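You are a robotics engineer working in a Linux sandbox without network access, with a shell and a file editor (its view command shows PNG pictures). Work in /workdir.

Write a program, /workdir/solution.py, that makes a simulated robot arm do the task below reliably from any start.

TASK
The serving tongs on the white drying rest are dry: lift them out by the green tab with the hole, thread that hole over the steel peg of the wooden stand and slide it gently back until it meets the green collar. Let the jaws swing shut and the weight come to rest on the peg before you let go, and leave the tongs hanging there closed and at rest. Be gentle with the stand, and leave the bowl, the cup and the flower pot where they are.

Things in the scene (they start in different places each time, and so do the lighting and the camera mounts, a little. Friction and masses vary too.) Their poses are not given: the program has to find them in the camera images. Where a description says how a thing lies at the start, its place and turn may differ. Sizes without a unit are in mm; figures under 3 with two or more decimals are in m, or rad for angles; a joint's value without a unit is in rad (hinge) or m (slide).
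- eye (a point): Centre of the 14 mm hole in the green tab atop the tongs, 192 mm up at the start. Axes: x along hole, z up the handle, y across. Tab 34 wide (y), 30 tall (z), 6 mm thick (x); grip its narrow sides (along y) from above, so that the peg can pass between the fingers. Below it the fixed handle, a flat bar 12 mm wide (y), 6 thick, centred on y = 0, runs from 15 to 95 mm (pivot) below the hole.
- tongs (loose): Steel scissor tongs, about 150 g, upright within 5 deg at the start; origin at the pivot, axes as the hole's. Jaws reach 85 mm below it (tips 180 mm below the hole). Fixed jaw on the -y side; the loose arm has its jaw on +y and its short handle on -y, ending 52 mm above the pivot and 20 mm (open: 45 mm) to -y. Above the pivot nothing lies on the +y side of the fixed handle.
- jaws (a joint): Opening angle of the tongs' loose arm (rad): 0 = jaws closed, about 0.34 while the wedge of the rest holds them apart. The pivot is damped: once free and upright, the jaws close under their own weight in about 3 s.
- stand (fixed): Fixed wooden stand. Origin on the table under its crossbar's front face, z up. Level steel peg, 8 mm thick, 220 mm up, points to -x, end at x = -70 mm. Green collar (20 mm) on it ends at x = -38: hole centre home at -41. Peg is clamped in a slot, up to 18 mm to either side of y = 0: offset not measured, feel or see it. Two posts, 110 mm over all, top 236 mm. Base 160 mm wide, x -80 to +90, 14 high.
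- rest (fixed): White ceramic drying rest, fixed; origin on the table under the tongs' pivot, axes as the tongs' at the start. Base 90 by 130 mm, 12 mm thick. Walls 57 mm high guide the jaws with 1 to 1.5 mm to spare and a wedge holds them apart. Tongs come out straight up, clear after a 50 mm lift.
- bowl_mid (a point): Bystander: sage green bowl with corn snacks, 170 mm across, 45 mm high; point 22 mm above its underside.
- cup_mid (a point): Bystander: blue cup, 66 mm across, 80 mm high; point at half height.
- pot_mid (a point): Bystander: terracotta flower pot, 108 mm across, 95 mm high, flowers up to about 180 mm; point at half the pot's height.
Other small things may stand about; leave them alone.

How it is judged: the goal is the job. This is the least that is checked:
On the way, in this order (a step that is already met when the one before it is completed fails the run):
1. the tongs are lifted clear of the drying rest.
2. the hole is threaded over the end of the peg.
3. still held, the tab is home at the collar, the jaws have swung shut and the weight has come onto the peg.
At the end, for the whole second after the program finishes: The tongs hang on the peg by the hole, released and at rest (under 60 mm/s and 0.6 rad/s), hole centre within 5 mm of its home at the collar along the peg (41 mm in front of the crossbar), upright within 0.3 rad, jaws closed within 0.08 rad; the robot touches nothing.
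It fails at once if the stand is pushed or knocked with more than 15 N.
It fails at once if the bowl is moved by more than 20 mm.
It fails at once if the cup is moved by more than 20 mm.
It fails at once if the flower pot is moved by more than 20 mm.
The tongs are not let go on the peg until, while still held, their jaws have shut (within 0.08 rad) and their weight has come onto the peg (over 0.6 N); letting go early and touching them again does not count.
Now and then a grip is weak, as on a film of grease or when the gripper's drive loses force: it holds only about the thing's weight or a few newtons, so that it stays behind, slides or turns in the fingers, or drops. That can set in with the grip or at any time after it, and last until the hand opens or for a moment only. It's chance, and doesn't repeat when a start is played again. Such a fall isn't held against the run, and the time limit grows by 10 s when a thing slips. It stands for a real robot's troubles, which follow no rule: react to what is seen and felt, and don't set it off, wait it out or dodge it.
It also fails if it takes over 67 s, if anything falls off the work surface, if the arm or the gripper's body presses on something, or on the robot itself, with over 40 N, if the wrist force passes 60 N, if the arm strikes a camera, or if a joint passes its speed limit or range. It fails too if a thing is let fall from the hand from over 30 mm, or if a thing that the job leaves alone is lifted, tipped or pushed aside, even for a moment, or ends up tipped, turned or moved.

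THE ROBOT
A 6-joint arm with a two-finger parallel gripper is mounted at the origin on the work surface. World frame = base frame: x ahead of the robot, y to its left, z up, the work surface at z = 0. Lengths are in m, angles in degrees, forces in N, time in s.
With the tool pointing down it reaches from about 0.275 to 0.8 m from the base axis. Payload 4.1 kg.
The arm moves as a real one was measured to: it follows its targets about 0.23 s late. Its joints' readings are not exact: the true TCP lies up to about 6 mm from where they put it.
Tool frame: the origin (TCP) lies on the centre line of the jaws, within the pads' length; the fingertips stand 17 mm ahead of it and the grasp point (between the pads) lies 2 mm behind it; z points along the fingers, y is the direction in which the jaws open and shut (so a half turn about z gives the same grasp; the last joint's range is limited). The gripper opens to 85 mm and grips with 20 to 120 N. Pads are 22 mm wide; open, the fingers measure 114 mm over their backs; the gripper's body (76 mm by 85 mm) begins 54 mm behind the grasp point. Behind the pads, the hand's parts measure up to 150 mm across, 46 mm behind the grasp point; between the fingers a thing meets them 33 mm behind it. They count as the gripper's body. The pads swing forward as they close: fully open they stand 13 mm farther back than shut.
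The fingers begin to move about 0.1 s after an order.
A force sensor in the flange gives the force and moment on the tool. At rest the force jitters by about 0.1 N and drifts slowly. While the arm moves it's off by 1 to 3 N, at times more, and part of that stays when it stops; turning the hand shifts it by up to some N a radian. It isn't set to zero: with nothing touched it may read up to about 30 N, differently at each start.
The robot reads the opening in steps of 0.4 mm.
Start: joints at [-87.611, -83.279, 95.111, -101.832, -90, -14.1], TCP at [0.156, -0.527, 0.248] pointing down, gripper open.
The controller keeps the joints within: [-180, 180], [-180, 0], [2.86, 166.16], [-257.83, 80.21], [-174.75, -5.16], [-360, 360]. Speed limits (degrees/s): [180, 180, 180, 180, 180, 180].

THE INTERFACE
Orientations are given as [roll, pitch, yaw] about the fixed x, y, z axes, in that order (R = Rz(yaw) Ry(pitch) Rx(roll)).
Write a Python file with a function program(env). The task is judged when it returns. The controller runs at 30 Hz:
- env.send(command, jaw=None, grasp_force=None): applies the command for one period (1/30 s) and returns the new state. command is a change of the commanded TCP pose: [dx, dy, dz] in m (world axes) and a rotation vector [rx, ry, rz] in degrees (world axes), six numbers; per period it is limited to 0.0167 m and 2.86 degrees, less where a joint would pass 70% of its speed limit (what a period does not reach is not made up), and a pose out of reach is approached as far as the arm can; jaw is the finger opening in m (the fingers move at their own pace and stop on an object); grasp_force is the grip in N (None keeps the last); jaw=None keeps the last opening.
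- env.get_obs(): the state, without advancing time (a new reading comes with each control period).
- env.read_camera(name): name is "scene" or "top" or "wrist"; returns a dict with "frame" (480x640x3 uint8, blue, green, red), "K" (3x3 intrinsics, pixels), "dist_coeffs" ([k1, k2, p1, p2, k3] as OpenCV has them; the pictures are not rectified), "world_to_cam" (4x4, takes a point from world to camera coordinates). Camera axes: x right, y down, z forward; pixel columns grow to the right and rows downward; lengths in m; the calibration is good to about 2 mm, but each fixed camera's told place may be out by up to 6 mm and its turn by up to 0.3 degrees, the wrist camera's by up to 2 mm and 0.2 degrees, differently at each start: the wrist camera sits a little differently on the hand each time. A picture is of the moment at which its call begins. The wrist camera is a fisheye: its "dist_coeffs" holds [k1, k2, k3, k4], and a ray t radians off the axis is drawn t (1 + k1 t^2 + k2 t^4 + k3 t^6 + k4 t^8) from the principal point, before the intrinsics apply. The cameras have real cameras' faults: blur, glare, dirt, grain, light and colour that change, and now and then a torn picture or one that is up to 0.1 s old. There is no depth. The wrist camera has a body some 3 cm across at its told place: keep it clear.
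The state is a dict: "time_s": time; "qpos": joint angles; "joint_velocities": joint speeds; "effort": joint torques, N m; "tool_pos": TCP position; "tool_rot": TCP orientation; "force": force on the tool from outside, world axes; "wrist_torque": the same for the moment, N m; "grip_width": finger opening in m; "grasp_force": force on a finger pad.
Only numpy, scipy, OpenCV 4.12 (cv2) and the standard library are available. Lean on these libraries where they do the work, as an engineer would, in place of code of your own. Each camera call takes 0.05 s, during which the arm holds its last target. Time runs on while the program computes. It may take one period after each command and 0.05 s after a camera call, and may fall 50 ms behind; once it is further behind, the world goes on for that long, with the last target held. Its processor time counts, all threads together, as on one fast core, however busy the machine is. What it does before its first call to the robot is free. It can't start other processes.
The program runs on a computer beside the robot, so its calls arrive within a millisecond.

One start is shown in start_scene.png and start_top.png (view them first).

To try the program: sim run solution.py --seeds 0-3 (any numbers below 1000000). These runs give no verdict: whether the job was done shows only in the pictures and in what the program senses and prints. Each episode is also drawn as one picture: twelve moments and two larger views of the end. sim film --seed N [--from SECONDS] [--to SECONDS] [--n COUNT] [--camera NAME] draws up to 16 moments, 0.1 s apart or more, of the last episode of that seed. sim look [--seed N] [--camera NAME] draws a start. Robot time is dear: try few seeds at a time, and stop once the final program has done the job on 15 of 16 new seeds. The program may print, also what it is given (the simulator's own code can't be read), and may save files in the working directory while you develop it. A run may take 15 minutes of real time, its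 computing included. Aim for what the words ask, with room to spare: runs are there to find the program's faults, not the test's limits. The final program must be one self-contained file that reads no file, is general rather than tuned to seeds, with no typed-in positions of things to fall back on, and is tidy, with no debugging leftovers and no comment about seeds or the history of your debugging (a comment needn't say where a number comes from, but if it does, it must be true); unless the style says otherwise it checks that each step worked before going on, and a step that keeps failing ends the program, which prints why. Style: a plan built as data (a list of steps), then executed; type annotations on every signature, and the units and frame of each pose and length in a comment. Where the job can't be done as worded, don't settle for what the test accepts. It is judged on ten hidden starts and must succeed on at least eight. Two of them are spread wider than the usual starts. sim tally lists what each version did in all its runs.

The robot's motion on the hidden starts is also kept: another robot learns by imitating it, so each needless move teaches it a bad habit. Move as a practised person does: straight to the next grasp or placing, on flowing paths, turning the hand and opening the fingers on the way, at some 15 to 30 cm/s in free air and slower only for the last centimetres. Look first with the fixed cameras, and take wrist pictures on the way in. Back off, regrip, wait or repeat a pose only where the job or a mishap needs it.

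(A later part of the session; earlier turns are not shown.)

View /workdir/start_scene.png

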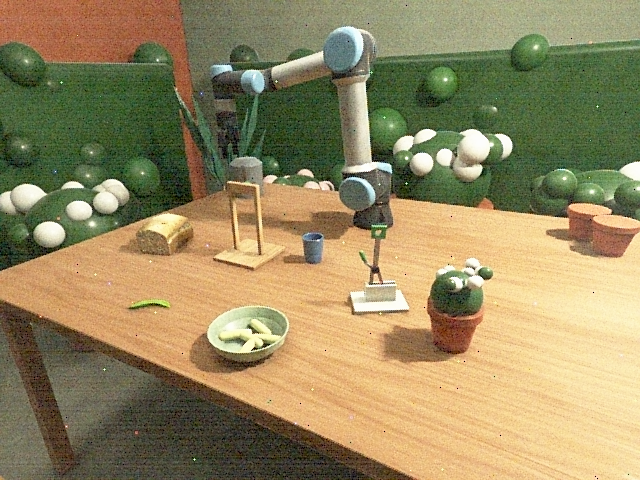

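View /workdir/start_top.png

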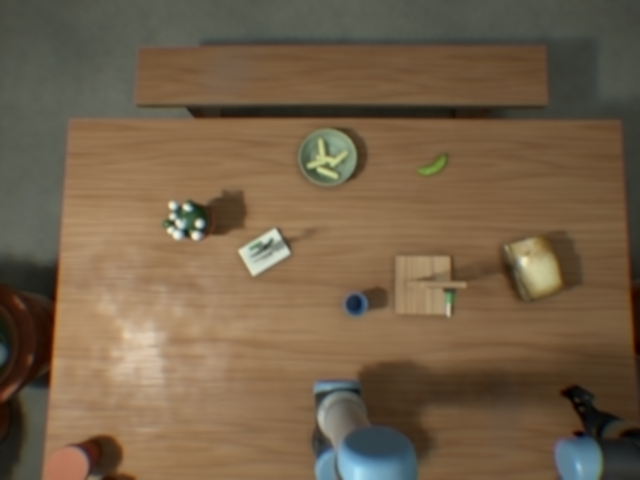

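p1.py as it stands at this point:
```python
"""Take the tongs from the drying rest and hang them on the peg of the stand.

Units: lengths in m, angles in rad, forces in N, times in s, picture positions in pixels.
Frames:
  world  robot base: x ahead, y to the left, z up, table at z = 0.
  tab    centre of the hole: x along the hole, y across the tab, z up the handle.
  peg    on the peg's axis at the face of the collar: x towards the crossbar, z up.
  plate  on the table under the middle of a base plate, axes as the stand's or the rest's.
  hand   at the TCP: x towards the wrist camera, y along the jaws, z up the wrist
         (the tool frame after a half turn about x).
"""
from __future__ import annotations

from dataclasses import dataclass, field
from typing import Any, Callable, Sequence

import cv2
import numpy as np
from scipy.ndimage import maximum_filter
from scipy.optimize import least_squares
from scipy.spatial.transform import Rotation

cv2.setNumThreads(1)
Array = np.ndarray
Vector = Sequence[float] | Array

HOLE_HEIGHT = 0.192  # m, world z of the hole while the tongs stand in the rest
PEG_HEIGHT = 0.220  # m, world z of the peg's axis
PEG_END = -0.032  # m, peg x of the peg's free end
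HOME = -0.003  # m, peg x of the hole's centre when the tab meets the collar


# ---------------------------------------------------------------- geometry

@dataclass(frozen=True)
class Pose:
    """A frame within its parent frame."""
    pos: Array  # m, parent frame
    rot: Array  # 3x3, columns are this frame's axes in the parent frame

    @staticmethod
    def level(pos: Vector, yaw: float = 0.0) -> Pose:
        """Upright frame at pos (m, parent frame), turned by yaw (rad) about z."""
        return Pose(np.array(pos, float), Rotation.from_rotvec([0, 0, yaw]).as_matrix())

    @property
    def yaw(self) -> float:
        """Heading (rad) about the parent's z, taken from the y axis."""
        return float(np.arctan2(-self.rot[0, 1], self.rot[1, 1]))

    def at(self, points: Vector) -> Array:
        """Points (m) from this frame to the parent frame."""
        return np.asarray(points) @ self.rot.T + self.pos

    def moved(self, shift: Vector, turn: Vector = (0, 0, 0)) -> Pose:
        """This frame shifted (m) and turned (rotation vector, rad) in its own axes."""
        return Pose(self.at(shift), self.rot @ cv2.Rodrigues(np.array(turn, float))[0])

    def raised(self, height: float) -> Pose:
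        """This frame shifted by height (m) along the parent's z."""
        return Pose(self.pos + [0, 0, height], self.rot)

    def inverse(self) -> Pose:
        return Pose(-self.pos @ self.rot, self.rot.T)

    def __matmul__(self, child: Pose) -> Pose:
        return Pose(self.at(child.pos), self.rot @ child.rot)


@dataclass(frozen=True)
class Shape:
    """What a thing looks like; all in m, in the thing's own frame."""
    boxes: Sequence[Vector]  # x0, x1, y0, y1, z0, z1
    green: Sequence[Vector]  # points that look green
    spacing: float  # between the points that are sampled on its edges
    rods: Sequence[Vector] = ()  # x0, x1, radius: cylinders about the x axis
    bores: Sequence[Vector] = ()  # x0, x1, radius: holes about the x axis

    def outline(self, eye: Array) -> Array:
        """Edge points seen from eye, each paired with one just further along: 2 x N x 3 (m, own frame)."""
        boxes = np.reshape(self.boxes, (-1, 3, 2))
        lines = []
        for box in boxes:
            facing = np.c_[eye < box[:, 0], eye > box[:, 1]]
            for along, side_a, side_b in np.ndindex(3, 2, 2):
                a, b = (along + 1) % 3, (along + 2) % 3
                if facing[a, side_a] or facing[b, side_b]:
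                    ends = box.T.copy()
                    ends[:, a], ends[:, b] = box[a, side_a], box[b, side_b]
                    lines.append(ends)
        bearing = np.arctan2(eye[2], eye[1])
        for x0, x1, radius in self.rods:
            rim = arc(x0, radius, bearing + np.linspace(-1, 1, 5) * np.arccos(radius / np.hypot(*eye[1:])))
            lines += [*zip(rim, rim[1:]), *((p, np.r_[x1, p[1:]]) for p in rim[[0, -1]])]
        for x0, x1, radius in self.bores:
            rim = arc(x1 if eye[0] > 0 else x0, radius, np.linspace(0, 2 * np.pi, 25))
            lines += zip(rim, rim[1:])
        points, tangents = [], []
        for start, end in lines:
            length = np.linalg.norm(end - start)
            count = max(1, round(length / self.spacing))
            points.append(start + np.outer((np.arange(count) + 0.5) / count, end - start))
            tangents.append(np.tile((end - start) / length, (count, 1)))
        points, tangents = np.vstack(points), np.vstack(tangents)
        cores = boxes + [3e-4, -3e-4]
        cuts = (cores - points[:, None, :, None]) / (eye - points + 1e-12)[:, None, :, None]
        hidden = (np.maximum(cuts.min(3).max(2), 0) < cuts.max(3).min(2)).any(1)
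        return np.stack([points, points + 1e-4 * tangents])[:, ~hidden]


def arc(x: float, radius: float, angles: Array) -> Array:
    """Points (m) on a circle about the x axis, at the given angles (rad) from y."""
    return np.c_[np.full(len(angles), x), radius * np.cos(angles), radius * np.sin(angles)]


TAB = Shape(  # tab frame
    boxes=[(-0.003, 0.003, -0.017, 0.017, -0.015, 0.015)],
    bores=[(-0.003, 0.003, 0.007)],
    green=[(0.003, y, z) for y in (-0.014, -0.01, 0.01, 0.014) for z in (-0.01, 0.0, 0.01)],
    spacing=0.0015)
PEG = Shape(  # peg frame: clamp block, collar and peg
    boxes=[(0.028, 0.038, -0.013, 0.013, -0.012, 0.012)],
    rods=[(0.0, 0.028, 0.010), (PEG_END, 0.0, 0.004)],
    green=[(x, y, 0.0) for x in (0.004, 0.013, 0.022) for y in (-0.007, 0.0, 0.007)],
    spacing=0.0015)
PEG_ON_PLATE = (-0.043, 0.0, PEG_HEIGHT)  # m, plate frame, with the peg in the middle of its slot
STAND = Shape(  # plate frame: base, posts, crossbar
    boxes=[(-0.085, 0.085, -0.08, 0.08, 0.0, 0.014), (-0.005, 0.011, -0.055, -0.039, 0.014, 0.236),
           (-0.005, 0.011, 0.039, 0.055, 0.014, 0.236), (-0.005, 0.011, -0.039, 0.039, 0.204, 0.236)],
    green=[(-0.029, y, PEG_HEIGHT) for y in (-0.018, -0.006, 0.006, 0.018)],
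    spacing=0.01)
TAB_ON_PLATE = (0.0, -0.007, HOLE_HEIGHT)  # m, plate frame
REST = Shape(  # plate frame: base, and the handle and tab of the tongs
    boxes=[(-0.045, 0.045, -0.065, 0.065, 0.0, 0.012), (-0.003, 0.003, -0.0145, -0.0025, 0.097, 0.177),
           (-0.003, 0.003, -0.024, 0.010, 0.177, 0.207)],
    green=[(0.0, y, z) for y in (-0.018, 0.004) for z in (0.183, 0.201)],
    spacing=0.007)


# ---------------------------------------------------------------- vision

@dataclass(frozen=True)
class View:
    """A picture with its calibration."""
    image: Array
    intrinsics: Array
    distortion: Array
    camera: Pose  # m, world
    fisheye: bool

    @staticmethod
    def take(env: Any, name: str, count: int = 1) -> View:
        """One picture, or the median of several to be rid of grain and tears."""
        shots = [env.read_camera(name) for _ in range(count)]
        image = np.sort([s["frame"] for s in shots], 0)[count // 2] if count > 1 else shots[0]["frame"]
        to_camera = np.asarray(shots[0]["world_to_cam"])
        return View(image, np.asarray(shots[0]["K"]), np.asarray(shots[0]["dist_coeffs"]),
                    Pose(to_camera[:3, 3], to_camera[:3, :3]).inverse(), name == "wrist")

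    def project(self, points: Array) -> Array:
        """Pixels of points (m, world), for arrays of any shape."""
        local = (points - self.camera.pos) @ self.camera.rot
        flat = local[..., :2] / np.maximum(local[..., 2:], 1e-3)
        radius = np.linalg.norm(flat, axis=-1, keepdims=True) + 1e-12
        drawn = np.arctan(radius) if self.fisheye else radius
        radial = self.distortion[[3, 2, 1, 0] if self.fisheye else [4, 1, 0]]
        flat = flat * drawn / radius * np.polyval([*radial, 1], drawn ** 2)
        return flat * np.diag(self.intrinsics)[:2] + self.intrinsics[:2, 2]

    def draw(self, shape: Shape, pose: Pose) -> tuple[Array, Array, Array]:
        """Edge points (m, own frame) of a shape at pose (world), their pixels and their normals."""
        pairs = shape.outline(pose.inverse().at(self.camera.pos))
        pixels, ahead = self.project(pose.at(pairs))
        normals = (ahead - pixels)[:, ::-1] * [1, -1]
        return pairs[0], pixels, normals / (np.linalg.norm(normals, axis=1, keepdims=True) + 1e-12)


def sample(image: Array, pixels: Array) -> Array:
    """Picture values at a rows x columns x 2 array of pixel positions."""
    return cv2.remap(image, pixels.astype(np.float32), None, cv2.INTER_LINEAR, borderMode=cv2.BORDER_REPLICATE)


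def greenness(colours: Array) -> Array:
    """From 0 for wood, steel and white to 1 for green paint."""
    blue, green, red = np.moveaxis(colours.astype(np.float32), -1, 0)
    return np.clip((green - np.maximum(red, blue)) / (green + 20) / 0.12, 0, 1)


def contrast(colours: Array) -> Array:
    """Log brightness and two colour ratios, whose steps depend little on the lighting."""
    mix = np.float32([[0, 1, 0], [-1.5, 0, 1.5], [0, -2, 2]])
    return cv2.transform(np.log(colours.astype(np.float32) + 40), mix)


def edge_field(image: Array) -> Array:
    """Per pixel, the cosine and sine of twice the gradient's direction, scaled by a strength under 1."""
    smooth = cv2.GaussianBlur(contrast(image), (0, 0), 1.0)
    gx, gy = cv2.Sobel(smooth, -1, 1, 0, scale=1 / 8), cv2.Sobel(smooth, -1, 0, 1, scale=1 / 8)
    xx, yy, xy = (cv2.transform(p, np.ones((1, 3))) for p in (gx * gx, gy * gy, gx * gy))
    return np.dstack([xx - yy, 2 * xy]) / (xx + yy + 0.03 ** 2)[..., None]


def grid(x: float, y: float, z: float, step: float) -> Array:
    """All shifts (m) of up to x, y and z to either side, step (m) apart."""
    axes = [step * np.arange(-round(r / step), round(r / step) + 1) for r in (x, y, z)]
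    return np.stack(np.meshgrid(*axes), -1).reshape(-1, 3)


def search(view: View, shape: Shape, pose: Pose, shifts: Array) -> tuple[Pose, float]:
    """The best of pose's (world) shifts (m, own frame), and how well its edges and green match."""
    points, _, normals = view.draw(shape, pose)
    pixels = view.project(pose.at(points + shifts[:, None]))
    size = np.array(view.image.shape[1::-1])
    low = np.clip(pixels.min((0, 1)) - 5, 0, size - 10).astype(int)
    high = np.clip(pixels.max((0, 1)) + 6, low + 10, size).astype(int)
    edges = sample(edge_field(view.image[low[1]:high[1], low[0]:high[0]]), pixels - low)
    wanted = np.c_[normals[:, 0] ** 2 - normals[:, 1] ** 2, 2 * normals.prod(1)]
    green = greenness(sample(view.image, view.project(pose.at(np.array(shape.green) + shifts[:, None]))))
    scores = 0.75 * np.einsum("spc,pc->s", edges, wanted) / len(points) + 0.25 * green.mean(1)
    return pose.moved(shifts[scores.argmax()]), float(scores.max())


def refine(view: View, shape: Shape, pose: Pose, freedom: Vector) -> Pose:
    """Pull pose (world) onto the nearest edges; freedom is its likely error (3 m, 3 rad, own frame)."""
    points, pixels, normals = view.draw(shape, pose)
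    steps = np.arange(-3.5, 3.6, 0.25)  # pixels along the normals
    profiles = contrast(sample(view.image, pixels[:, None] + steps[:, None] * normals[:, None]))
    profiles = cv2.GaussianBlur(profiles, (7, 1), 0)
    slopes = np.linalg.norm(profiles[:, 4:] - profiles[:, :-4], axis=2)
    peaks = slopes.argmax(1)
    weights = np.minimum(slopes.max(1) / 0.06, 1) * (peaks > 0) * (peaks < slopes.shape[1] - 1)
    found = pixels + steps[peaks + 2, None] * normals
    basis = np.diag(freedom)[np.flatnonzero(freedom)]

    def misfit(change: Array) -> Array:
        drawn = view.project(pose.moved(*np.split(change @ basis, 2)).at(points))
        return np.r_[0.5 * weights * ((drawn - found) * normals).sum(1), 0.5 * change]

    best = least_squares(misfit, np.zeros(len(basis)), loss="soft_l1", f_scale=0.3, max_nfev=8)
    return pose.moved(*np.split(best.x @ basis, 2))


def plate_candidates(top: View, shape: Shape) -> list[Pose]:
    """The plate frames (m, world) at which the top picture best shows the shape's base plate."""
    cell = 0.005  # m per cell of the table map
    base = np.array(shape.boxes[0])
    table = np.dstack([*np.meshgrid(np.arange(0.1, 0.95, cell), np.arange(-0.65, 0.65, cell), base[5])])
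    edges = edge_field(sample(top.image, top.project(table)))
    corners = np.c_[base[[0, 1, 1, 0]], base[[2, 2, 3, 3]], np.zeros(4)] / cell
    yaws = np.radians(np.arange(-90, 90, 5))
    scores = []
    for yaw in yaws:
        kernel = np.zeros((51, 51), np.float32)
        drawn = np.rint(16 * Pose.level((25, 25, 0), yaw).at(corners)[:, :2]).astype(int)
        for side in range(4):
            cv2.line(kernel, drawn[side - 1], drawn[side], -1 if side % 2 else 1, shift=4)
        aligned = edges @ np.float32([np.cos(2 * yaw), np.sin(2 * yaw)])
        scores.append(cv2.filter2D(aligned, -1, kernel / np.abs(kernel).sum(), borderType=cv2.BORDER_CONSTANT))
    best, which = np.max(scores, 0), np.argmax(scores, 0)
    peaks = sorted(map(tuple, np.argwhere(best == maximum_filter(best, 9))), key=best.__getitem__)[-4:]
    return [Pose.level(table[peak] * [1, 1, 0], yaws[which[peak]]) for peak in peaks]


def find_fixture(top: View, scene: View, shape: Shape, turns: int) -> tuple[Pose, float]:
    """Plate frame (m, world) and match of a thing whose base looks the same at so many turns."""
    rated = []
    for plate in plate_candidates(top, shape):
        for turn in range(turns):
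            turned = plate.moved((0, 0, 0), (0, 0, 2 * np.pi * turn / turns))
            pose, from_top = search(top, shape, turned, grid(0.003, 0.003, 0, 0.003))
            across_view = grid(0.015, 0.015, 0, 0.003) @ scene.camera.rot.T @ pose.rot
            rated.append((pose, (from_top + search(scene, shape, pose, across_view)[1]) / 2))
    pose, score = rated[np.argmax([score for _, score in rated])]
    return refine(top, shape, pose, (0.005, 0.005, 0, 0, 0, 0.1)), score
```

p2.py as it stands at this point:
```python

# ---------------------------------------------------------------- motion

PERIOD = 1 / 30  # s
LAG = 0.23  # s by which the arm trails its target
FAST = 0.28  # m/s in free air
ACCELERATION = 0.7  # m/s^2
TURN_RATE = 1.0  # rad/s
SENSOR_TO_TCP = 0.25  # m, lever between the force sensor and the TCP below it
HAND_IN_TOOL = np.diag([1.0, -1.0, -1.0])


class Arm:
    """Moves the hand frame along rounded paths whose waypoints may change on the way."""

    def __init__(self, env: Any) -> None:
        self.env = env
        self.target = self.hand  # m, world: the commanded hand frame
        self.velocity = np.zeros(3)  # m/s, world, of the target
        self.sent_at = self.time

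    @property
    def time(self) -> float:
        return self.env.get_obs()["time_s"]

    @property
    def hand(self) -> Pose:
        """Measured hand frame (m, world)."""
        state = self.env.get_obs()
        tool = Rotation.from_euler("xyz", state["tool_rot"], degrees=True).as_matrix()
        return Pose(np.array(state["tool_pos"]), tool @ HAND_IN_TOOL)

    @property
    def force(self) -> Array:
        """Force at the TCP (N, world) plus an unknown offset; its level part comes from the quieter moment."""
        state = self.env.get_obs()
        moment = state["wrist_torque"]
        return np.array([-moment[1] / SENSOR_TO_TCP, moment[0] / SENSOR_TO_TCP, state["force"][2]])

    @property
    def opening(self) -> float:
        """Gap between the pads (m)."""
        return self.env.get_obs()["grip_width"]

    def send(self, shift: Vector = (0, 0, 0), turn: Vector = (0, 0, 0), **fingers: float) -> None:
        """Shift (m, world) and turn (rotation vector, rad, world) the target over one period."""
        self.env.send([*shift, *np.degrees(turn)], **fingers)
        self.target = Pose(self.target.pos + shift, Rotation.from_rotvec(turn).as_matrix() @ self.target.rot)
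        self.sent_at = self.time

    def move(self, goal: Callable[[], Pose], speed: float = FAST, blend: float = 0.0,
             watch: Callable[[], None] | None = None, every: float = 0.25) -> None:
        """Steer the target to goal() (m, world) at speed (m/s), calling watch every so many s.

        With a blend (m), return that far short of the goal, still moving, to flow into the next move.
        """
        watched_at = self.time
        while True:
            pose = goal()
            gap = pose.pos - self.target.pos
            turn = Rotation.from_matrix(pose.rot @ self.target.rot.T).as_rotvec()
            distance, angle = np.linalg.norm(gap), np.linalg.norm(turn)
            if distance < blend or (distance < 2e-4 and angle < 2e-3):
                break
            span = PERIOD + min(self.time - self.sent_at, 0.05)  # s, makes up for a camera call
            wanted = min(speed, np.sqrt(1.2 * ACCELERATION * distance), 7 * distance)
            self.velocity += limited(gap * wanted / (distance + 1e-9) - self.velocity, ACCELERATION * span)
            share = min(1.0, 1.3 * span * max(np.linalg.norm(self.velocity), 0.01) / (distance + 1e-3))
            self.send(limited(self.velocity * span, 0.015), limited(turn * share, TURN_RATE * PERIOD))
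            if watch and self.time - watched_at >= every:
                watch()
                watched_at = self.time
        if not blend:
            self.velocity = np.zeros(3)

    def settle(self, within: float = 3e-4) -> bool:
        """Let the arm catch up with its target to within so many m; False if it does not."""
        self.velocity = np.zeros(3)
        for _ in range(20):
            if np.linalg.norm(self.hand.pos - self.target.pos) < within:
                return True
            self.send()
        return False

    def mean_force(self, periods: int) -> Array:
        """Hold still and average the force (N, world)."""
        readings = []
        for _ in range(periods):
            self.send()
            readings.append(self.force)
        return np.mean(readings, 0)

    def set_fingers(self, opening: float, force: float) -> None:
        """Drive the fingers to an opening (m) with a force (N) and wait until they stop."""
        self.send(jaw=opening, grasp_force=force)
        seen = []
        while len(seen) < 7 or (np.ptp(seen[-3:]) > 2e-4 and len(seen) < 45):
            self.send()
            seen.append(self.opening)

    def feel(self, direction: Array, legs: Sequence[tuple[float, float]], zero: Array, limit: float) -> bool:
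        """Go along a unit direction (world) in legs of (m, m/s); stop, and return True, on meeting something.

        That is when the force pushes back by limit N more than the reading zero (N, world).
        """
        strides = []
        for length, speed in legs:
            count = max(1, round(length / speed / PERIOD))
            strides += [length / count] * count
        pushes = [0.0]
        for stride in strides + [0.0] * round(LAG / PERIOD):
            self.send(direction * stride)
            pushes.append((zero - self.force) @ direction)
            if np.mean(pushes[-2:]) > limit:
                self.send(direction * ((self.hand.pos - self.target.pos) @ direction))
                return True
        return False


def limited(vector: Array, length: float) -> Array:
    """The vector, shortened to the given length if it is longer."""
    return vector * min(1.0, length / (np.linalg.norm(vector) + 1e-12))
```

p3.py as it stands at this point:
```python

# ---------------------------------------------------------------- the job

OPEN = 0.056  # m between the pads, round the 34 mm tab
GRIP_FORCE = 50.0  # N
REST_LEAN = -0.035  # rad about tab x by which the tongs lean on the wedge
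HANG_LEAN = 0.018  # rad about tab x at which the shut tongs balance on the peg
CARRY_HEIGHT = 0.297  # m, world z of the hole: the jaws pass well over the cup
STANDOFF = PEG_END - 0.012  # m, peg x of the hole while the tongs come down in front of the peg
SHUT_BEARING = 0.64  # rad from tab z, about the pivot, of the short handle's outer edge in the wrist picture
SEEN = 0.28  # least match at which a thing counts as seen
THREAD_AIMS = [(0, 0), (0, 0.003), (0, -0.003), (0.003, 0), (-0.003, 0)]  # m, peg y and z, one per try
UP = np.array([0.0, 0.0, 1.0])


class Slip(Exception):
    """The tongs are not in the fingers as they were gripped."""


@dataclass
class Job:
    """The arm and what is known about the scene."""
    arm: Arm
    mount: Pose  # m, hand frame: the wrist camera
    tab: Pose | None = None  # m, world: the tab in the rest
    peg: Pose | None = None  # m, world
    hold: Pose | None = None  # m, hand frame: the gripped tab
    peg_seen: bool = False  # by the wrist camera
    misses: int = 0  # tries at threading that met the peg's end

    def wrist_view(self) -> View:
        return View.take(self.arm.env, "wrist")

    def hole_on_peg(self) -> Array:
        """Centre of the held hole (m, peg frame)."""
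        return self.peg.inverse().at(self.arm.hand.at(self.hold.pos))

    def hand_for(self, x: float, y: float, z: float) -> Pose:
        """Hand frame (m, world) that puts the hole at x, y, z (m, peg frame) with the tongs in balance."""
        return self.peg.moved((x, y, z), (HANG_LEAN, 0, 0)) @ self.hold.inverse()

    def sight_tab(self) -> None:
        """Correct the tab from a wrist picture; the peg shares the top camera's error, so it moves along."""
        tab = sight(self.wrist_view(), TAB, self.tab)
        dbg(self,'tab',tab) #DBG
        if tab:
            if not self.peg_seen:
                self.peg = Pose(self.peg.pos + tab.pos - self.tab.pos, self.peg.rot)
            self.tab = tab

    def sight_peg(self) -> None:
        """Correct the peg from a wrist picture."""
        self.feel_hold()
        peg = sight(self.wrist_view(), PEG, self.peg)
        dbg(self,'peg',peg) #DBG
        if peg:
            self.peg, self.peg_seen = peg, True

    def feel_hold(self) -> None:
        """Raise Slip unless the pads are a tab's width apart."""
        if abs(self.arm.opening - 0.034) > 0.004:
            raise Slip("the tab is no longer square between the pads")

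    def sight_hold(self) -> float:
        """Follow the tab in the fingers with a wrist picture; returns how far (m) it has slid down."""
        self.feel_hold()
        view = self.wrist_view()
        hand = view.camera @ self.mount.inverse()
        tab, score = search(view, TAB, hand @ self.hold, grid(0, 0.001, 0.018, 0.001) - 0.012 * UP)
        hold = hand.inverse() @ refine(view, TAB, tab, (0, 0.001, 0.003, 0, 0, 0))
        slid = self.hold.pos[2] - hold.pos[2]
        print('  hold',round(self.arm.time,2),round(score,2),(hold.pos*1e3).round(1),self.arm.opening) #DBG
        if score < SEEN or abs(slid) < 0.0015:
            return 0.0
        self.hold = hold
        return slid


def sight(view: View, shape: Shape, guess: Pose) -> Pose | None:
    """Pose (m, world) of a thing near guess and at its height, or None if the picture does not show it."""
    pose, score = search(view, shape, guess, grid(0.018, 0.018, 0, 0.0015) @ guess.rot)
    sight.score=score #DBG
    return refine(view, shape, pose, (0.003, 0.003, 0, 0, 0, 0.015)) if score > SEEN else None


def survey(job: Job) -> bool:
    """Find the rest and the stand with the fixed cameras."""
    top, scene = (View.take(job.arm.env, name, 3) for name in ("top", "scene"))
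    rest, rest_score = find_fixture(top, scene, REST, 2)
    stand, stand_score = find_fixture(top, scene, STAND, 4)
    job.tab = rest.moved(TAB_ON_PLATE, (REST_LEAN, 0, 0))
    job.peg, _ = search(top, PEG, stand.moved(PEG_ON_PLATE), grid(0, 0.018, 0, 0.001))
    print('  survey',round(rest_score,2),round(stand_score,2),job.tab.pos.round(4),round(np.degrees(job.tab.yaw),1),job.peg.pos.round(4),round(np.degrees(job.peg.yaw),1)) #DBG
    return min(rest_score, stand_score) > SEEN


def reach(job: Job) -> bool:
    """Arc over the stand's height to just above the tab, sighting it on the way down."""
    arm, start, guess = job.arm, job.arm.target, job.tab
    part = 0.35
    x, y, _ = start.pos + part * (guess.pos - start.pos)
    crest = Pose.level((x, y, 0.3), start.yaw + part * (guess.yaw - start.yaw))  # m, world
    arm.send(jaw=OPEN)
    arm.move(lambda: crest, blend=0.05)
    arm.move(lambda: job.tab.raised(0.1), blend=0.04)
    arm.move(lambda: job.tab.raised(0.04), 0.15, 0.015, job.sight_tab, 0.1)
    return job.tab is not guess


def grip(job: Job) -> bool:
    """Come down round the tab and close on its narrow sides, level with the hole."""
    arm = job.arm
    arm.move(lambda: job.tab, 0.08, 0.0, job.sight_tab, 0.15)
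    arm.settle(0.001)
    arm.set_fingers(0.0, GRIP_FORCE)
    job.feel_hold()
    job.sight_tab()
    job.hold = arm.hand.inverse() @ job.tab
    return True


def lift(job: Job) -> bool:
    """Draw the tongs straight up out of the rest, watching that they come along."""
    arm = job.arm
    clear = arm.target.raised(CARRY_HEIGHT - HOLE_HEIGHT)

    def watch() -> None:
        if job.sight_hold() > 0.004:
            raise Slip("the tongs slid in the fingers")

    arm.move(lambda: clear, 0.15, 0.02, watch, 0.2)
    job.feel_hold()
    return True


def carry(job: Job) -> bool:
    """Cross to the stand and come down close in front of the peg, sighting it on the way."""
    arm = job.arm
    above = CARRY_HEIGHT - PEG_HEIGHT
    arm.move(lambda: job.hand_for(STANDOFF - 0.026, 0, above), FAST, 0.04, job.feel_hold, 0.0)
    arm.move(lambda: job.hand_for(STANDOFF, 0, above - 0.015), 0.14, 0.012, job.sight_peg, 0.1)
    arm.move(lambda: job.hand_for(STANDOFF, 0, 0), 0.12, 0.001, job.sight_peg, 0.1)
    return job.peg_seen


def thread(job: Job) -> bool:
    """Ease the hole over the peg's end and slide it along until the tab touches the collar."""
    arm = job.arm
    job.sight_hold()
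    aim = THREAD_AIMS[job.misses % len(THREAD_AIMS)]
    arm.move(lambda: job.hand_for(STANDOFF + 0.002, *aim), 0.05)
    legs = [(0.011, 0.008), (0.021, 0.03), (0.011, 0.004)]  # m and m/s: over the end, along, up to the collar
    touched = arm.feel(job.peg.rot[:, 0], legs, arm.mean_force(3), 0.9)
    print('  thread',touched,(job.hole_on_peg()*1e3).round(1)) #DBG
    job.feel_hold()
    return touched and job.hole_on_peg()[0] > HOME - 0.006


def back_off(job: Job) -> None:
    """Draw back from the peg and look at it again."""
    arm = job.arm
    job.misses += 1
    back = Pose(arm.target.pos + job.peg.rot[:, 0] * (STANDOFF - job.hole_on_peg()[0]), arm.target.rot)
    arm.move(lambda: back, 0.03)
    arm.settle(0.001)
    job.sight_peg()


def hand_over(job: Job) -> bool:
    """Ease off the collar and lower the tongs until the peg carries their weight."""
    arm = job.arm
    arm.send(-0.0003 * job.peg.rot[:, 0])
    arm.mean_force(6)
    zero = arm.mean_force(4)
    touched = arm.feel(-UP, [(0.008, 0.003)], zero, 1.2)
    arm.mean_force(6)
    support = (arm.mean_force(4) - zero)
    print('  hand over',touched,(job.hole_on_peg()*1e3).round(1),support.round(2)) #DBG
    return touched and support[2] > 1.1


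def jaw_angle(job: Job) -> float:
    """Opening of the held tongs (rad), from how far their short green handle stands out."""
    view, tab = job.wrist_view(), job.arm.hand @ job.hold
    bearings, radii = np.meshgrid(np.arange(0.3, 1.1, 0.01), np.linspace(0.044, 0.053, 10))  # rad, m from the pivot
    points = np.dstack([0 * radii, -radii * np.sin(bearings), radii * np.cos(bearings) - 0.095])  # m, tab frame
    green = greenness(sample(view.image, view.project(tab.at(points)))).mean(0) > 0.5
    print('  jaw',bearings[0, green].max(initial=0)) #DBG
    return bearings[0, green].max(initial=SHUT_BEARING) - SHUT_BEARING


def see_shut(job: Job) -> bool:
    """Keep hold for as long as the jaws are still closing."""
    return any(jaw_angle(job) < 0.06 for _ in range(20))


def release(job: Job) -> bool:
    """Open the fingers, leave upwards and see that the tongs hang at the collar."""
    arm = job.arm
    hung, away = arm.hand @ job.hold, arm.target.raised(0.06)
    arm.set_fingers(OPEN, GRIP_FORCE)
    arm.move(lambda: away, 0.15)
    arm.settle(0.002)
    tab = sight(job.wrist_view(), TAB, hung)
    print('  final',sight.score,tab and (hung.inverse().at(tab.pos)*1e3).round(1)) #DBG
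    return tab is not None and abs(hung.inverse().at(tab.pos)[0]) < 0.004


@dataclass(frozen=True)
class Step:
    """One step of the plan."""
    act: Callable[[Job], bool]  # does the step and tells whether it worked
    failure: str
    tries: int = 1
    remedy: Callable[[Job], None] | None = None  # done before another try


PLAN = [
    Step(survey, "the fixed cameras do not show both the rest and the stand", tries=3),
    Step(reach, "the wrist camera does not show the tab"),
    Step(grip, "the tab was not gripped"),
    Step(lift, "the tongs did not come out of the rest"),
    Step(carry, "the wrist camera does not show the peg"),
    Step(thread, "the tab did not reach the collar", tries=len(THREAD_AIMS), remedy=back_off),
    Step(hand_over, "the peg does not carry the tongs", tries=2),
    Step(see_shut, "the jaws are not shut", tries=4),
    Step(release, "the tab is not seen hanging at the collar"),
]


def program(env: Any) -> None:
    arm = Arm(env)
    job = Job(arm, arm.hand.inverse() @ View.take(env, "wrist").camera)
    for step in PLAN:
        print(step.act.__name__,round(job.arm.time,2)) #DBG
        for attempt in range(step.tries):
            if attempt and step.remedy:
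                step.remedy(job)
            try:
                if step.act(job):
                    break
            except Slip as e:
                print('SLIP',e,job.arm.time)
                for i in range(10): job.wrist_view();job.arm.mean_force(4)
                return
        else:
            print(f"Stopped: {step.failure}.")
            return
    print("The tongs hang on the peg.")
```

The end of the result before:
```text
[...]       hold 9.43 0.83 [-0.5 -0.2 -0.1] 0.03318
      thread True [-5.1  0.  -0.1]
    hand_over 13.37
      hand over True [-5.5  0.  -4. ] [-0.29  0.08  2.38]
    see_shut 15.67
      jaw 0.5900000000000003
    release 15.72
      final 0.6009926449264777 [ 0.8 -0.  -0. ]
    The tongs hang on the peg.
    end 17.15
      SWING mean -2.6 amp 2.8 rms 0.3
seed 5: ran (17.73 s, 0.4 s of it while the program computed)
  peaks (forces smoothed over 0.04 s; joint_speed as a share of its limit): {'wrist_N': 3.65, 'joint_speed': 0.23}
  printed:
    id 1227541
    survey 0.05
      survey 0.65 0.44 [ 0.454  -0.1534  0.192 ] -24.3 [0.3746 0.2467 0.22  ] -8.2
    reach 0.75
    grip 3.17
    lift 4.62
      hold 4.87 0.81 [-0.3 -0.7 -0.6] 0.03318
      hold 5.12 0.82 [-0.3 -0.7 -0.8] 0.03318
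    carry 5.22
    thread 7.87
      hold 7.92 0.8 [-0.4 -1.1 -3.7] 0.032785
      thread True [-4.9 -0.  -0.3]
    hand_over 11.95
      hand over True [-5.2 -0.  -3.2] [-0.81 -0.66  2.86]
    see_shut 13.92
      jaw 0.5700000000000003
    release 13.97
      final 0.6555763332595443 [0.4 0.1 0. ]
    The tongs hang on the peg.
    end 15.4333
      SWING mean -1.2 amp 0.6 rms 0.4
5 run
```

```bash
cd /workdir; python3 - <<'E'
s=open('p1.py').read()
a=s.index("def find_fixture")
s=s[:a]+'''def find_fixture(top: View, scene: View, shape: Shape, turns: int) -> list[tuple[Pose, float]]:
    """Best plate frames (m, world) and their matches, for a thing whose base looks alike at so many turns."""
    rated = []
    for plate in plate_candidates(top, shape):
        for turn in range(turns):
            turned = plate.moved((0, 0, 0), (0, 0, 2 * np.pi * turn / turns))
            pose, from_top = search(top, shape, turned, grid(0.003, 0.003, 0, 0.003))
            across_view = grid(0.015, 0.015, 0, 0.003) @ scene.camera.rot.T @ pose.rot
            rated.append((pose, (from_top + search(scene, shape, pose, across_view)[1]) / 2))
    rated.sort(key=lambda entry: -entry[1])
    return [(refine(top, shape, pose, (0.005, 0.005, 0, 0, 0, 0.1)), score) for pose, score in rated[:turns]]


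def sight(view: View, shape: Shape, guess: Pose, yaw_error: float = 0.0, least: float = SEEN) -> Pose | None:
    """Pose (m, world) of a thing near guess, at its height and about yaw_error (rad) off its heading, if seen."""
    pose, score = search(view, shape, guess, grid(0.018, 0.018, 0, 0.0015) @ guess.rot)
    sight.score=score #DBG
    return refine(view, shape, pose, (0.003, 0.003, 0, 0, 0, yaw_error)) if score > least else None


def consensus(sightings: list[Pose]) -> Pose:
    """Median position (m, world) and heading of the last three sightings, so that one bad picture does no harm."""
    recent = sorted(sightings[-3:], key=lambda pose: pose.yaw)
    return Pose(np.median([pose.pos for pose in recent], 0), recent[len(recent) // 2].rot)


def jaw_angle(wrist: View, tab: Pose) -> float:
    """Opening (rad) of the tongs held at tab (m, world), from how far their short green handle stands out."""
    shut = 0.60  # rad from tab z, about the pivot, at which the handle's outer edge shows when shut
    bearings, radii = np.meshgrid(np.arange(shut, 1.1, 0.01), np.linspace(0.044, 0.053, 10))  # rad, m
    points = np.dstack([0 * radii, -radii * np.sin(bearings), radii * np.cos(bearings) - 0.095])  # m, tab frame
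    green = greenness(sample(wrist.image, wrist.project(tab.at(points)))).mean(0) > 0.5
    return bearings[0, green].max(initial=shut) - shut


def tips_offset(scene: View, tab: Pose) -> float | None:
    """Tab y (m) of the green jaw tips of tongs hanging at tab (m, world), or None if they are hidden."""
    y, z = np.meshgrid(np.arange(-0.045, 0.045, 0.001), np.arange(-0.2, -0.14, 0.001))  # m, tab frame
    colours = sample(scene.image, scene.project(tab.at(np.dstack([0 * y, y, z]))))
    weights = greenness(cv2.GaussianBlur(colours, (0, 0), 2.0)) ** 2
    return float(np.average(y, weights=weights)) if weights.sum() > 30 else None

'''
s=s.replace("# ---------------------------------------------------------------- vision\n","# ---------------------------------------------------------------- vision\n\nSEEN = 0.28  # least match, out of 1, at which a thing counts as seen\n\n")
open('p1.py','w').write(s)
s=open('p2.py').read()
s=s.replace('''    def settle(self, within: float = 3e-4) -> bool:
        """Let the arm catch up with its target to within so many m; False if it does not."""
        self.velocity = np.zeros(3)
        for _ in range(20):
            if np.linalg.norm(self.hand.pos - self.target.pos) < within:
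                return True
            self.send()
        return False
''','''    def settle(self, within: float) -> None:
        """Give the arm a moment to come within so many m of its target."""
        for _ in range(20):
            if np.linalg.norm(self.hand.pos - self.target.pos) < within:
                break
            self.send()

    def halt(self) -> None:
        """Stop short by drawing the target halfway back to the trailing hand."""
        self.velocity = np.zeros(3)
        back = limited((self.hand.pos - self.target.pos) / 4, MAX_STRIDE)
        self.send(back)
        self.send(back)
        self.mean_force(6)
''')
s=s.replace("span, 0.015)","span, MAX_STRIDE)").replace("TURN_RATE = 1.0","MAX_STRIDE = 0.015  # m per period, within the controller's limit\nTURN_RATE = 1.0")
a=s.index("    def feel");b=s.index("def limited")
s=s[:a]+'''    def feel(self, direction: Array, legs: Sequence[tuple[float, float]], zero: Array, limit: float,
             run_out: bool = True) -> bool:
        """Go along a unit direction (world) in legs of (m, m/s); stop, and return True, on meeting something.

        That is when the force pushes back by limit N more than the reading zero (N, world).
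        With run_out, keep feeling until the trailing arm has finished the way.
        """
        strides = []
        for length, speed in legs:
            count = round(length / speed / PERIOD)
            strides += [length / count for _ in range(count)]
        pushes = [0.0]
        for stride in strides + [0.0] * round(run_out * LAG / PERIOD):
            self.send(direction * stride)
            pushes.append((zero - self.force) @ direction)
            if np.mean(pushes[-2:]) > limit:
                self.send(direction * ((self.hand.pos - self.target.pos) @ direction))
                return True
        return False


'''+s[b:]
open('p2.py','w').write(s)
E
cat > p3.py <<'E'

# ---------------------------------------------------------------- the job

OPEN = 0.056  # m between the pads, round the 34 mm tab
GRIP_FORCE = 50.0  # N
FIRM_GRIP_FORCE = 100.0  # N, once the tab has been seen to slide
SAG = 0.0083  # m by which the hand is below its reading, per m of reach; measured by touching the peg
REST_LEAN = -0.058  # rad about tab x by which the tongs lean on the wedge
HANG_LEAN = 0.005  # rad about tab x at which the shut tongs balance on the peg
CARRY_HEIGHT = 0.3  # m, world z of the hole: the jaws pass well over the cup
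STANDOFF = PEG_END - 0.011  # m, peg x of the hole while the tongs come down in front of the peg
THREAD_AIMS = [(0, 0), (0, 0.003), (0, -0.003), (0.003, 0), (-0.003, 0)]  # m, peg y and z, one per try
UP = np.array([0.0, 0.0, 1.0])  # world


class Slip(Exception):
    """The grip on the tab has failed."""


@dataclass
class Job:
    """The arm and what is known about the scene."""
    arm: Arm
    mount: Pose  # m, hand frame: the wrist camera
    tab: Pose | None = None  # m, world: the tab where it stands in the rest or hangs on the peg
    peg: Pose | None = None  # m, world
    hold: Pose | None = None  # m, hand frame: the gripped tab
    tab_sightings: list[Pose] = field(default_factory=list)  # m, world, by the wrist camera
    peg_sightings: list[Pose] = field(default_factory=list)  # m, world, by the wrist camera
    swing: list[tuple[float, float | None]] = field(default_factory=list)  # s and m (tab y) of the jaw tips
    free_force: Array | None = None  # N, world: the reading with the tongs held clear of the peg
    misses: int = 0  # tries at threading that met the peg's end

    def view(self, name: str = "wrist") -> View:
        return View.take(self.arm.env, name)

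    def holding(self) -> bool:
        """Whether the pads are a tab's width apart."""
        return abs(self.arm.opening - 0.034) < 0.005

    def hole_x(self) -> float:
        """Peg x (m) of the held hole."""
        return self.peg.inverse().at(self.arm.hand.at(self.hold.pos))[0]

    def hand_for(self, x: float, y: float, z: float) -> Pose:
        """Hand frame (m, world) that puts the hole at x, y, z (m, peg frame) with the tongs in balance."""
        return self.peg.moved((x, y, z), (HANG_LEAN, 0, 0)) @ self.hold.inverse()

    def sight_tab(self, least: float = SEEN) -> None:
        """Correct the tab from a wrist picture; the peg shares the top camera's error, so it moves along."""
        tab = sight(self.view(), TAB, self.tab, least=least)
        dbg(self,'tab',tab) #DBG
        if tab:
            self.tab_sightings.append(tab)
            before, self.tab = self.tab, consensus(self.tab_sightings)
            if not self.peg_sightings:
                self.peg = Pose(self.peg.pos + self.tab.pos - before.pos, self.peg.rot)

    def sight_peg(self) -> None:
        """Correct the peg, and the tab in the fingers, from a wrist picture."""
        view = self.view()
        self.follow_hold(view)
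        peg = sight(view, PEG, self.peg, yaw_error=0.015)
        dbg(self,'peg',peg) #DBG
        if peg:
            self.peg_sightings.append(peg)
            self.peg = consensus(self.peg_sightings)

    def feel_hold(self) -> None:
        if not self.holding():
            raise Slip("the tab is not between the pads")

    def follow_hold(self, view: View) -> float:
        """Find the tab in the fingers; returns how far (m, tab z) it has slid down since the last time."""
        self.feel_hold()
        held = view.camera @ self.mount.inverse() @ self.hold  # m, world, at the picture's own moment
        tab, score = search(view, TAB, held, grid(0, 0.001, 0.02, 0.001) - (0, 0, 0.01))
        shift = held.inverse().at(refine(view, TAB, tab, (0, 0.001, 0.003, 0, 0, 0)).pos)
        if score<.5 or abs(shift[2])>.001: print('  hold',round(self.arm.time,2),round(score,2),(shift*1e3).round(1),self.arm.opening) #DBG
        if score < 0.45 or abs(shift[2]) < 0.0015:
            return 0.0
        print(f"The tab has slid {-1000 * shift[2]:.1f} mm down the fingers.")
        self.hold, self.misses = self.hold.moved(shift), 0
        self.arm.send(grasp_force=FIRM_GRIP_FORCE)
        return -shift[2]

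    def watch_swing(self) -> None:
        self.swing.append((self.arm.time, tips_offset(self.view("scene"), self.tab)))


def as_reached(pose: Pose) -> Pose:
    """The pose (m, world) that the sagging arm reads when it is truly at the given one."""
    return pose.raised(SAG * np.hypot(*pose.pos[:2]))


def survey(job: Job) -> bool:
    """Find the rest, the stand and the peg in its slot with the fixed cameras."""
    top, scene = (View.take(job.arm.env, name, 3) for name in ("top", "scene"))
    rest, rest_score = find_fixture(top, scene, REST, 2)[0]
    pegs = []
    for stand, stand_score in find_fixture(top, scene, STAND, 4):
        peg, peg_score = search(top, PEG, stand.moved(PEG_ON_PLATE), grid(0, 0.018, 0, 0.001))
        pegs.append((peg, (2 * stand_score + peg_score) / 3))
    peg, peg_score = max(pegs, key=lambda entry: entry[1])
    job.tab, job.peg = as_reached(rest.moved(TAB_ON_PLATE, (REST_LEAN, 0, 0))), as_reached(peg)
    print('  survey',round(rest_score,2),[round(p[1],2) for p in pegs],job.tab.pos.round(3),round(np.degrees(job.tab.yaw),1),job.peg.pos.round(3),round(np.degrees(job.peg.yaw),1)) #DBG
    return min(rest_score, peg_score) > SEEN


def reach(job: Job) -> bool:
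    """Arc over the stand's height to just above the tab, sighting it on the way down."""
    arm, start = job.arm, job.arm.target
    part = 0.35  # of the way, by which the hand has climbed
    x, y, _ = start.pos + part * (job.tab.pos - start.pos)
    crest = Pose.level((x, y, CARRY_HEIGHT), start.yaw + part * (job.tab.yaw - start.yaw))  # m, world
    arm.send(jaw=OPEN)
    arm.move(lambda: crest, blend=0.05)
    arm.move(lambda: job.tab.raised(0.1), blend=0.04)
    arm.move(lambda: job.tab.raised(0.035), speed=0.15, blend=0.015, watch=job.sight_tab, every=0.09)
    for _ in range(10):
        if len(job.tab_sightings) < 2:
            job.sight_tab()
    return bool(job.tab_sightings)


def grip(job: Job) -> bool:
    """Come down round the tab and close on its narrow sides, level with the hole."""
    arm = job.arm
    arm.move(lambda: job.tab, speed=0.08, blend=0.005, watch=job.sight_tab, every=0.15)
    arm.move(lambda: job.tab, speed=0.08)
    arm.settle(0.001)
    arm.set_fingers(0.0, GRIP_FORCE)
    job.hold = arm.hand.inverse() @ (sight(job.view(), TAB, job.tab) or job.tab)
    print('  gripped',round(sight.score,2),(job.hold.pos*1e3).round(1),arm.opening) #DBG
    job.feel_hold()
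    return True


def lift(job: Job) -> bool:
    """Draw the tongs straight up out of the rest, watching that they come along."""
    arm = job.arm
    clear = arm.target.raised(CARRY_HEIGHT - job.tab.pos[2])  # m, world

    def rise() -> float:
        """Height (m) of the tongs over their place in the rest."""
        return arm.hand.at(job.hold.pos)[2] - job.tab.pos[2]

    def watch() -> None:
        if job.follow_hold(job.view()) and job.hold.pos[2] < -0.004 and rise() < 0.025:
            raise Slip("the tongs stay behind in the rest")

    arm.move(lambda: clear, speed=0.15, blend=0.015, watch=watch, every=0.12)
    job.feel_hold()
    return rise() > 0.025


def carry(job: Job) -> bool:
    """Cross to the stand and come down close in front of the peg, sighting it on the way."""
    arm = job.arm
    above = CARRY_HEIGHT - job.peg.pos[2]  # m, peg z
    arm.move(lambda: job.hand_for(STANDOFF - 0.026, 0, above), blend=0.04, watch=job.feel_hold, every=0.0)
    arm.move(lambda: job.hand_for(STANDOFF, 0, above - 0.015), speed=0.14, blend=0.012,
             watch=job.sight_peg, every=0.09)
    arm.move(lambda: job.hand_for(STANDOFF, 0, 0), speed=0.12, blend=0.001, watch=job.sight_peg, every=0.09)
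    for _ in range(10):
        if len(job.peg_sightings) < 3:
            job.sight_peg()
    return bool(job.peg_sightings)


def thread(job: Job) -> bool:
    """Ease the hole over the peg's end, slowly enough to stop gently if it misses."""
    arm = job.arm
    job.sight_peg()
    aim = THREAD_AIMS[job.misses]
    arm.move(lambda: job.hand_for(STANDOFF + 0.003, *aim), speed=0.05)
    job.free_force = arm.mean_force(3)
    blocked = arm.feel(job.peg.rot[:, 0], [(0.013, 0.008)], job.free_force, 1.2, run_out=False)
    print('  thread',blocked,round(job.hole_x()*1e3,1),round(sight.score,2),np.ptp([p.pos for p in job.peg_sightings[-3:]],axis=0).round(4)) #DBG
    job.feel_hold()
    return not blocked


def back_off(job: Job) -> None:
    """Draw straight back from the peg's end, to try again with the next aim."""
    arm = job.arm
    job.misses += 1
    back = Pose(arm.target.pos + job.peg.rot[:, 0] * (STANDOFF - job.hole_x()), arm.target.rot)  # m, world
    arm.move(lambda: back, speed=0.03)
    arm.settle(0.001)


def slide(job: Job) -> bool:
    """Slide the tab along the peg until it touches the collar."""
    arm = job.arm
    to_go = HOME - job.peg.inverse().at(arm.target.at(job.hold.pos))[0]  # m along the peg
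    quick = max(to_go - 0.005, 0.0)
    legs = [(quick, 0.025), (max(to_go - quick, 0.0) + 0.004, 0.004)]
    touched = arm.feel(job.peg.rot[:, 0], legs, job.free_force, 1.2)
    print('  slide',touched,round(job.hole_x()*1e3,1)) #DBG
    job.feel_hold()
    if touched and job.hole_x() > HOME - 0.003:
        return True
    # A weak grip lets the tab drag on the peg or give way in the pads, so look where it is.
    tab = sight(job.view(), TAB, arm.hand @ job.hold)
    if tab:
        job.hold = arm.hand.inverse() @ tab
    return tab is not None and abs(job.hole_x() - HOME) < 0.002


def allow_for_drag(job: Job) -> None:
    """Take the peg's present drag as the level from which to feel for the collar."""
    job.free_force = job.arm.mean_force(8)


def hand_over(job: Job) -> bool:
    """Ease the push on the collar and lower the tongs until the peg carries their weight."""
    arm = job.arm
    arm.send(-0.0003 * job.peg.rot[:, 0])
    arm.mean_force(6)
    zero = arm.mean_force(4)
    arm.feel(-UP, [(0.007, 0.003)], zero, 1.1)
    arm.mean_force(4)
    support = (arm.mean_force(4) - zero)[2]  # N
    print('  hand over',(job.peg.inverse().at(arm.hand.at(job.hold.pos))*1e3).round(1),support.round(2)) #DBG
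    job.feel_hold()
    # In a weak grip the peg pushes the tab up the pads before that much force builds.
    return support > 1.1 or job.follow_hold(job.view()) < 0


def see_shut(job: Job) -> bool:
    """Keep hold for as long as the jaws are still closing."""
    print('  jaw',jaw_angle(job.view(), job.arm.hand @ job.hold)) #DBG
    return any(jaw_angle(job.view(), job.arm.hand @ job.hold) < 0.07 for _ in range(100))


def release(job: Job) -> bool:
    """Open the fingers, leave upwards and see that the tab hangs at the collar."""
    arm = job.arm
    job.tab, away = arm.hand @ job.hold, arm.target.raised(0.06)  # m, world
    arm.set_fingers(OPEN, GRIP_FORCE)
    arm.move(lambda: away, speed=0.15, watch=job.watch_swing, every=0.06)
    tab = sight(job.view(), TAB, job.tab)
    print('  final',round(sight.score,2),tab and (job.peg.inverse().at(tab.pos)*1e3).round(1)) #DBG
    return tab is not None and abs(job.peg.inverse().at(tab.pos)[0] - HOME) < 0.005


def see_still(job: Job) -> bool:
    """Watch the jaw tips until they stay within 12 mm over a whole swing."""
    swing_time = 0.72  # s
    deadline = job.arm.time + 20
    while job.arm.time < deadline:
        job.watch_swing()
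        since = job.arm.time - swing_time
        offsets = [y for time, y in job.swing if time >= since and y is not None]
        if job.swing[0][0] <= since and (not offsets or np.ptp(offsets) < 0.012):
            if not offsets:
                print("The jaw tips are hidden, so their swing was not checked.")
            return True
    return False


def set_back(job: Job) -> bool:
    """After a slip: stop, lower the tongs into the rest if they are still held over it, and open."""
    arm = job.arm
    arm.halt()
    if job.holding():
        job.follow_hold(job.view())
        rise = arm.target.at(job.hold.pos)[2] - job.tab.pos[2]  # m
        arm.feel(-UP, [(rise - 0.005, 0.025), (min(rise, 0.005), 0.01)], arm.force, 5.0)
    arm.set_fingers(OPEN, GRIP_FORCE)
    return np.linalg.norm((arm.hand.pos - job.tab.pos)[:2]) < 0.1


def find_again(job: Job) -> bool:
    """After a slip: see that the tongs stand in the rest."""
    if job.arm.target.pos[2] > job.tab.pos[2] + 0.05:
        job.arm.move(lambda: job.tab.raised(0.045), speed=0.15)
    job.tab_sightings.clear()
    for _ in range(3):
        job.sight_tab(least=0.5)
    return bool(job.tab_sightings)


# ---------------------------------------------------------------- the plan

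@dataclass(frozen=True)
class Step:
    """One step of the plan."""
    act: Callable[[Job], bool]  # does the step and tells whether it worked
    failure: str
    tries: int = 1
    remedy: Callable[[Job], None] | None = None  # done before another try

    def run(self, job: Job) -> bool:
        print(self.act.__name__,round(job.arm.time,2),end='; ') #DBG
        for attempt in range(self.tries):
            if attempt and self.remedy:
                self.remedy(job)
            if self.act(job):
                return True
        return False


APPROACH = [
    Step(survey, "the fixed cameras do not show both the rest and the stand", tries=4),
    Step(reach, "the wrist camera does not show the tab"),
]
HANG = [
    Step(grip, "the tab was not gripped"),
    Step(lift, "the tongs did not come out of the rest"),
    Step(carry, "the wrist camera does not show the peg"),
    Step(thread, "the hole does not go over the peg", tries=len(THREAD_AIMS), remedy=back_off),
    Step(slide, "the tab does not reach the collar", tries=4, remedy=allow_for_drag),
    Step(hand_over, "the peg does not carry the tongs", tries=2),
    Step(see_shut, "the jaws do not shut"),
    Step(release, "the tab is not seen hanging at the collar"),
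    Step(see_still, "the tongs keep swinging"),
]
RECOVER = [
    Step(set_back, "the tongs fell away from the rest"),
    Step(find_again, "the tongs no longer stand in the rest"),
]
MAX_SLIPS = 3


def program(env: Any) -> None:
    """Work through the plan; a slip replaces what is left of it by the recovery and a new grip."""
    arm = Arm(env)
    job = Job(arm, mount=arm.hand.inverse() @ View.take(env, "wrist").camera)
    plan, slips = APPROACH + HANG, 0
    while plan:
        step = plan.pop(0)
        try:
            if not step.run(job):
                print(f"Stopped: {step.failure}.")
                return
        except Slip as slip:
            slips += 1
            if slips > MAX_SLIPS:
                print(f"Stopped: the grip keeps failing, {slip}.")
                return
            print(f"Slip: {slip}.")
            plan = RECOVER + HANG
    print("The tongs hang on the peg.")
E
cat p1.py p2.py p3.py rec.py > run.py; sim run run.py --seeds 6-11 | grep -v drawn;sim run run.py --seeds 0 | grep -v drawn
```

```text
seed 6: ran (18.87 s, 0.53 s of it while the program computed)
  peaks (forces smoothed over 0.04 s; joint_speed as a share of its limit): {'wrist_N': 5.07, 'joint_speed': 0.24}
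  printed:
    id 2967247
    survey 0.05;   survey 0.58 [0.42, 0.24, 0.21, 0.17] [0.543 0.187 0.197] 11.0 [ 0.498 -0.182  0.224] -4.1
    reach 0.8; grip 4.35;   gripped 0.76 [-0.  -0.5 -0.4] 0.032785
    lift 5.83; carry 6.48; thread 8.88;   thread False -29.0 0.78 [0.0001 0.0002 0.    ]
    slide 10.97;   slide True -3.1
    hand_over 13.27;   hand over [-3.4  0.1 -2.8] 2.62
    see_shut 15.03;   jaw 0.09000000000000008
    release 15.13;   final 0.58 [-3.2 -0.3 -2.8]
    see_still 16.45; The tongs hang on the peg.
    end 16.5
      SWING mean -3.7 amp 3.5 rms 1.1
seed 7: ran (17.56 s, 0.41 s of it while the program computed)
  peaks (forces smoothed over 0.04 s; joint_speed as a share of its limit): {'wrist_N': 4.68, 'joint_speed': 0.18}
  printed:
    id 1699032
    survey 0.05;   survey 0.64 [0.41, 0.26, 0.19, 0.13] [ 0.49  -0.267  0.197] -14.2 [0.534 0.157 0.225] -9.6
    reach 0.76; grip 2.94;   gripped 0.84 [-0.3  0.8 -0.5] 0.032785
    lift 4.42; carry 5.08; thread 7.67;   thread False -29.0 0.56 [0.0001 0.0002 0.    ]
    slide 9.76;   slide True -3.1
    hand_over 12.06;   hand over [-3.5  0.  -2.7] 2.65
    see_shut 13.79;   jaw 0.0
    release 13.89;   final 0.64 [-3.  -0.4 -2.6]
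    see_still 15.21; The tongs hang on the peg.
    end 15.2583
      SWING mean -0.5 amp 0.0 rms 0.1
seed 8: ran (21.27 s, 0.5 s of it while the program computed)
  peaks (forces smoothed over 0.04 s; joint_speed as a share of its limit): {'wrist_N': 4.67, 'joint_speed': 0.38}
  printed:
    id 196622
    survey 0.05;   survey 0.65 [0.51, 0.27, 0.13, 0.08] [0.487 0.148 0.196] -25.4 [ 0.457 -0.158  0.224] 8.8
    reach 0.78; grip 4.12;   gripped 0.8 [-0.6  1.2 -0.3] 0.032785
    lift 5.61;   hold 5.97 0.81 [-0.   0.3 -9. ] 0.033575
    The tab has slid 9.0 mm down the fingers.
    Slip: the tongs stay behind in the rest.
    set_back 6.01; find_again 6.88; grip 7.03;   gripped 0.8 [-0.4  1.1 -0.4] 0.032785
    lift 8.32; carry 8.97; thread 11.28;   thread False -29.0 0.65 [0.0002 0.0008 0.    ]
    slide 13.36;   slide True -2.9
    hand_over 15.69;   hand over [-3.3  0.  -2.6] 2.59
    see_shut 17.43;   jaw 0.0
    release 17.52;   final 0.58 [-3.1 -0.8 -2.6]
    see_still 18.84; The tongs hang on the peg.
    end 18.8917
      SWING mean -4.5 amp 5.1 rms 1.8
seed 9: ran (18.24 s, 0.54 s of it while the program computed)
  peaks (forces smoothed over 0.04 s; joint_speed as a share of its limit): {'wrist_N': 4.96, 'joint_speed': 0.2}
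  printed:
    id 3065322
    survey 0.05;   survey 0.65 [0.4, 0.21, 0.21, 0.22] [ 0.612 -0.198  0.197] 31.3 [0.457 0.132 0.224] 9.6
    reach 0.78; grip 3.47;   gripped 0.54 [-0.5 -0.1 -0.4] 0.032785
    lift 4.95; carry 5.6; thread 8.23;   thread False -29.0 0.55 [0.0004 0.     0.    ]
    slide 10.28;   slide True -3.0
    hand_over 12.62;   hand over [-3.3 -0.  -2.7] 1.96
    see_shut 14.42;   jaw 0.0
    release 14.52;   final 0.6 [-3.3 -1.4 -2.7]
    see_still 15.83; The tongs hang on the peg.
    end 15.8833
      SWING mean -0.2 amp 0.2 rms 0.1
seed 10: ran (19.98 s, 0.5 s of it while the program computed)
  peaks (forces smoothed over 0.04 s; joint_speed as a share of its limit): {'wrist_N': 4.53, 'joint_speed': 0.27}
  printed:
    id 2144567
    survey 0.05;   survey 0.56 [0.45, 0.31, 0.17, 0.16] [0.489 0.258 0.197] 30.2 [ 0.492 -0.28   0.225] -11.7
    reach 0.8; grip 4.52;   gripped 0.76 [ 0.2  1.  -0.4] 0.032785
    lift 6.0;   hold 6.37 0.77 [ 0.  -0.2 -2.6] 0.032785
    The tab has slid 2.6 mm down the fingers.
    carry 6.77; thread 9.87;   thread False -29.0 0.72 [0.     0.0001 0.    ]
    slide 11.92;   slide True -1.5
    hand_over 14.62;   hand over [-1.8 -0.1 -2. ] 1.79
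    see_shut 16.18;   jaw 0.0
    release 16.28;   final 0.61 [-1.7 -0.4 -2.1]
    see_still 17.63; The tongs hang on the peg.
    end 17.6833
      SWING mean -0.6 amp 0.7 rms 0.3
seed 11: ran (18.92 s, 0.48 s of it while the program computed)
  peaks (forces smoothed over 0.04 s; joint_speed as a share of its limit): {'wrist_N': 4.86, 'joint_speed': 0.26}
  printed:
    id 4701794
    survey 0.05;   survey 0.61 [0.5, 0.28, 0.18, 0.18] [0.458 0.13  0.196] -4.7 [ 0.45  -0.281  0.224] -14.6
    reach 0.78; grip 4.03;   gripped 0.81 [-0.6 -0.5 -0.4] 0.032785
    lift 5.52;   hold 6.07 0.8 [-0.  -0.1 -1.1] 0.032785
    carry 6.17;   hold 7.85 0.83 [ 0.   0.2 -1.2] 0.032785
    thread 8.83;   thread False -29.0 0.69 [0.0004 0.0001 0.    ]
    slide 10.92;   slide True -2.3
    hand_over 13.42;   hand over [-2.7  0.1 -2.8] 2.53
    see_shut 15.15;   jaw 0.0
    release 15.25;   final 0.62 [-2.3 -0.4 -2.7]
    see_still 16.57; The tongs hang on the peg.
    end 16.6167
      SWING mean -2.4 amp 3.3 rms 0.8
6 run
seed 0: ran (19.46 s, 0.46 s of it while the program computed)
  peaks (forces smoothed over 0.04 s; joint_speed as a share of its limit): {'wrist_N': 5.23, 'joint_speed': 0.23}
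  printed:
    id 3247962
    survey 0.05;   survey 0.72 [0.48, 0.26, 0.19, 0.25] [0.629 0.239 0.198] -0.6 [ 0.524 -0.095  0.224] -16.6
    reach 0.81; grip 4.76;   gripped 0.75 [ 0.2 -0.3 -0.5] 0.032785
    lift 6.17;   hold 6.54 0.51 [ 0.  -0.1  7. ] 0.032785
    The tab has slid -7.0 mm down the fingers.
      hold 6.76 0.73 [-0.  -0.5 -7.6] 0.0316
    The tab has slid 7.6 mm down the fingers.
    carry 7.01; thread 9.34;   thread False -29.0 0.36 [0.0003 0.     0.    ]
    slide 11.43;   slide True -2.2
    hand_over 13.96;   hand over [-2.5 -0.1 -2.5] 1.68
    see_shut 15.66;   jaw 0.0
    release 15.76;   final 0.43 [-2.1 -0.8 -2.6]
    see_still 17.11; The tongs hang on the peg.
    end 17.1583
      SWING mean -3.0 amp 4.1 rms 0.8
1 run
```

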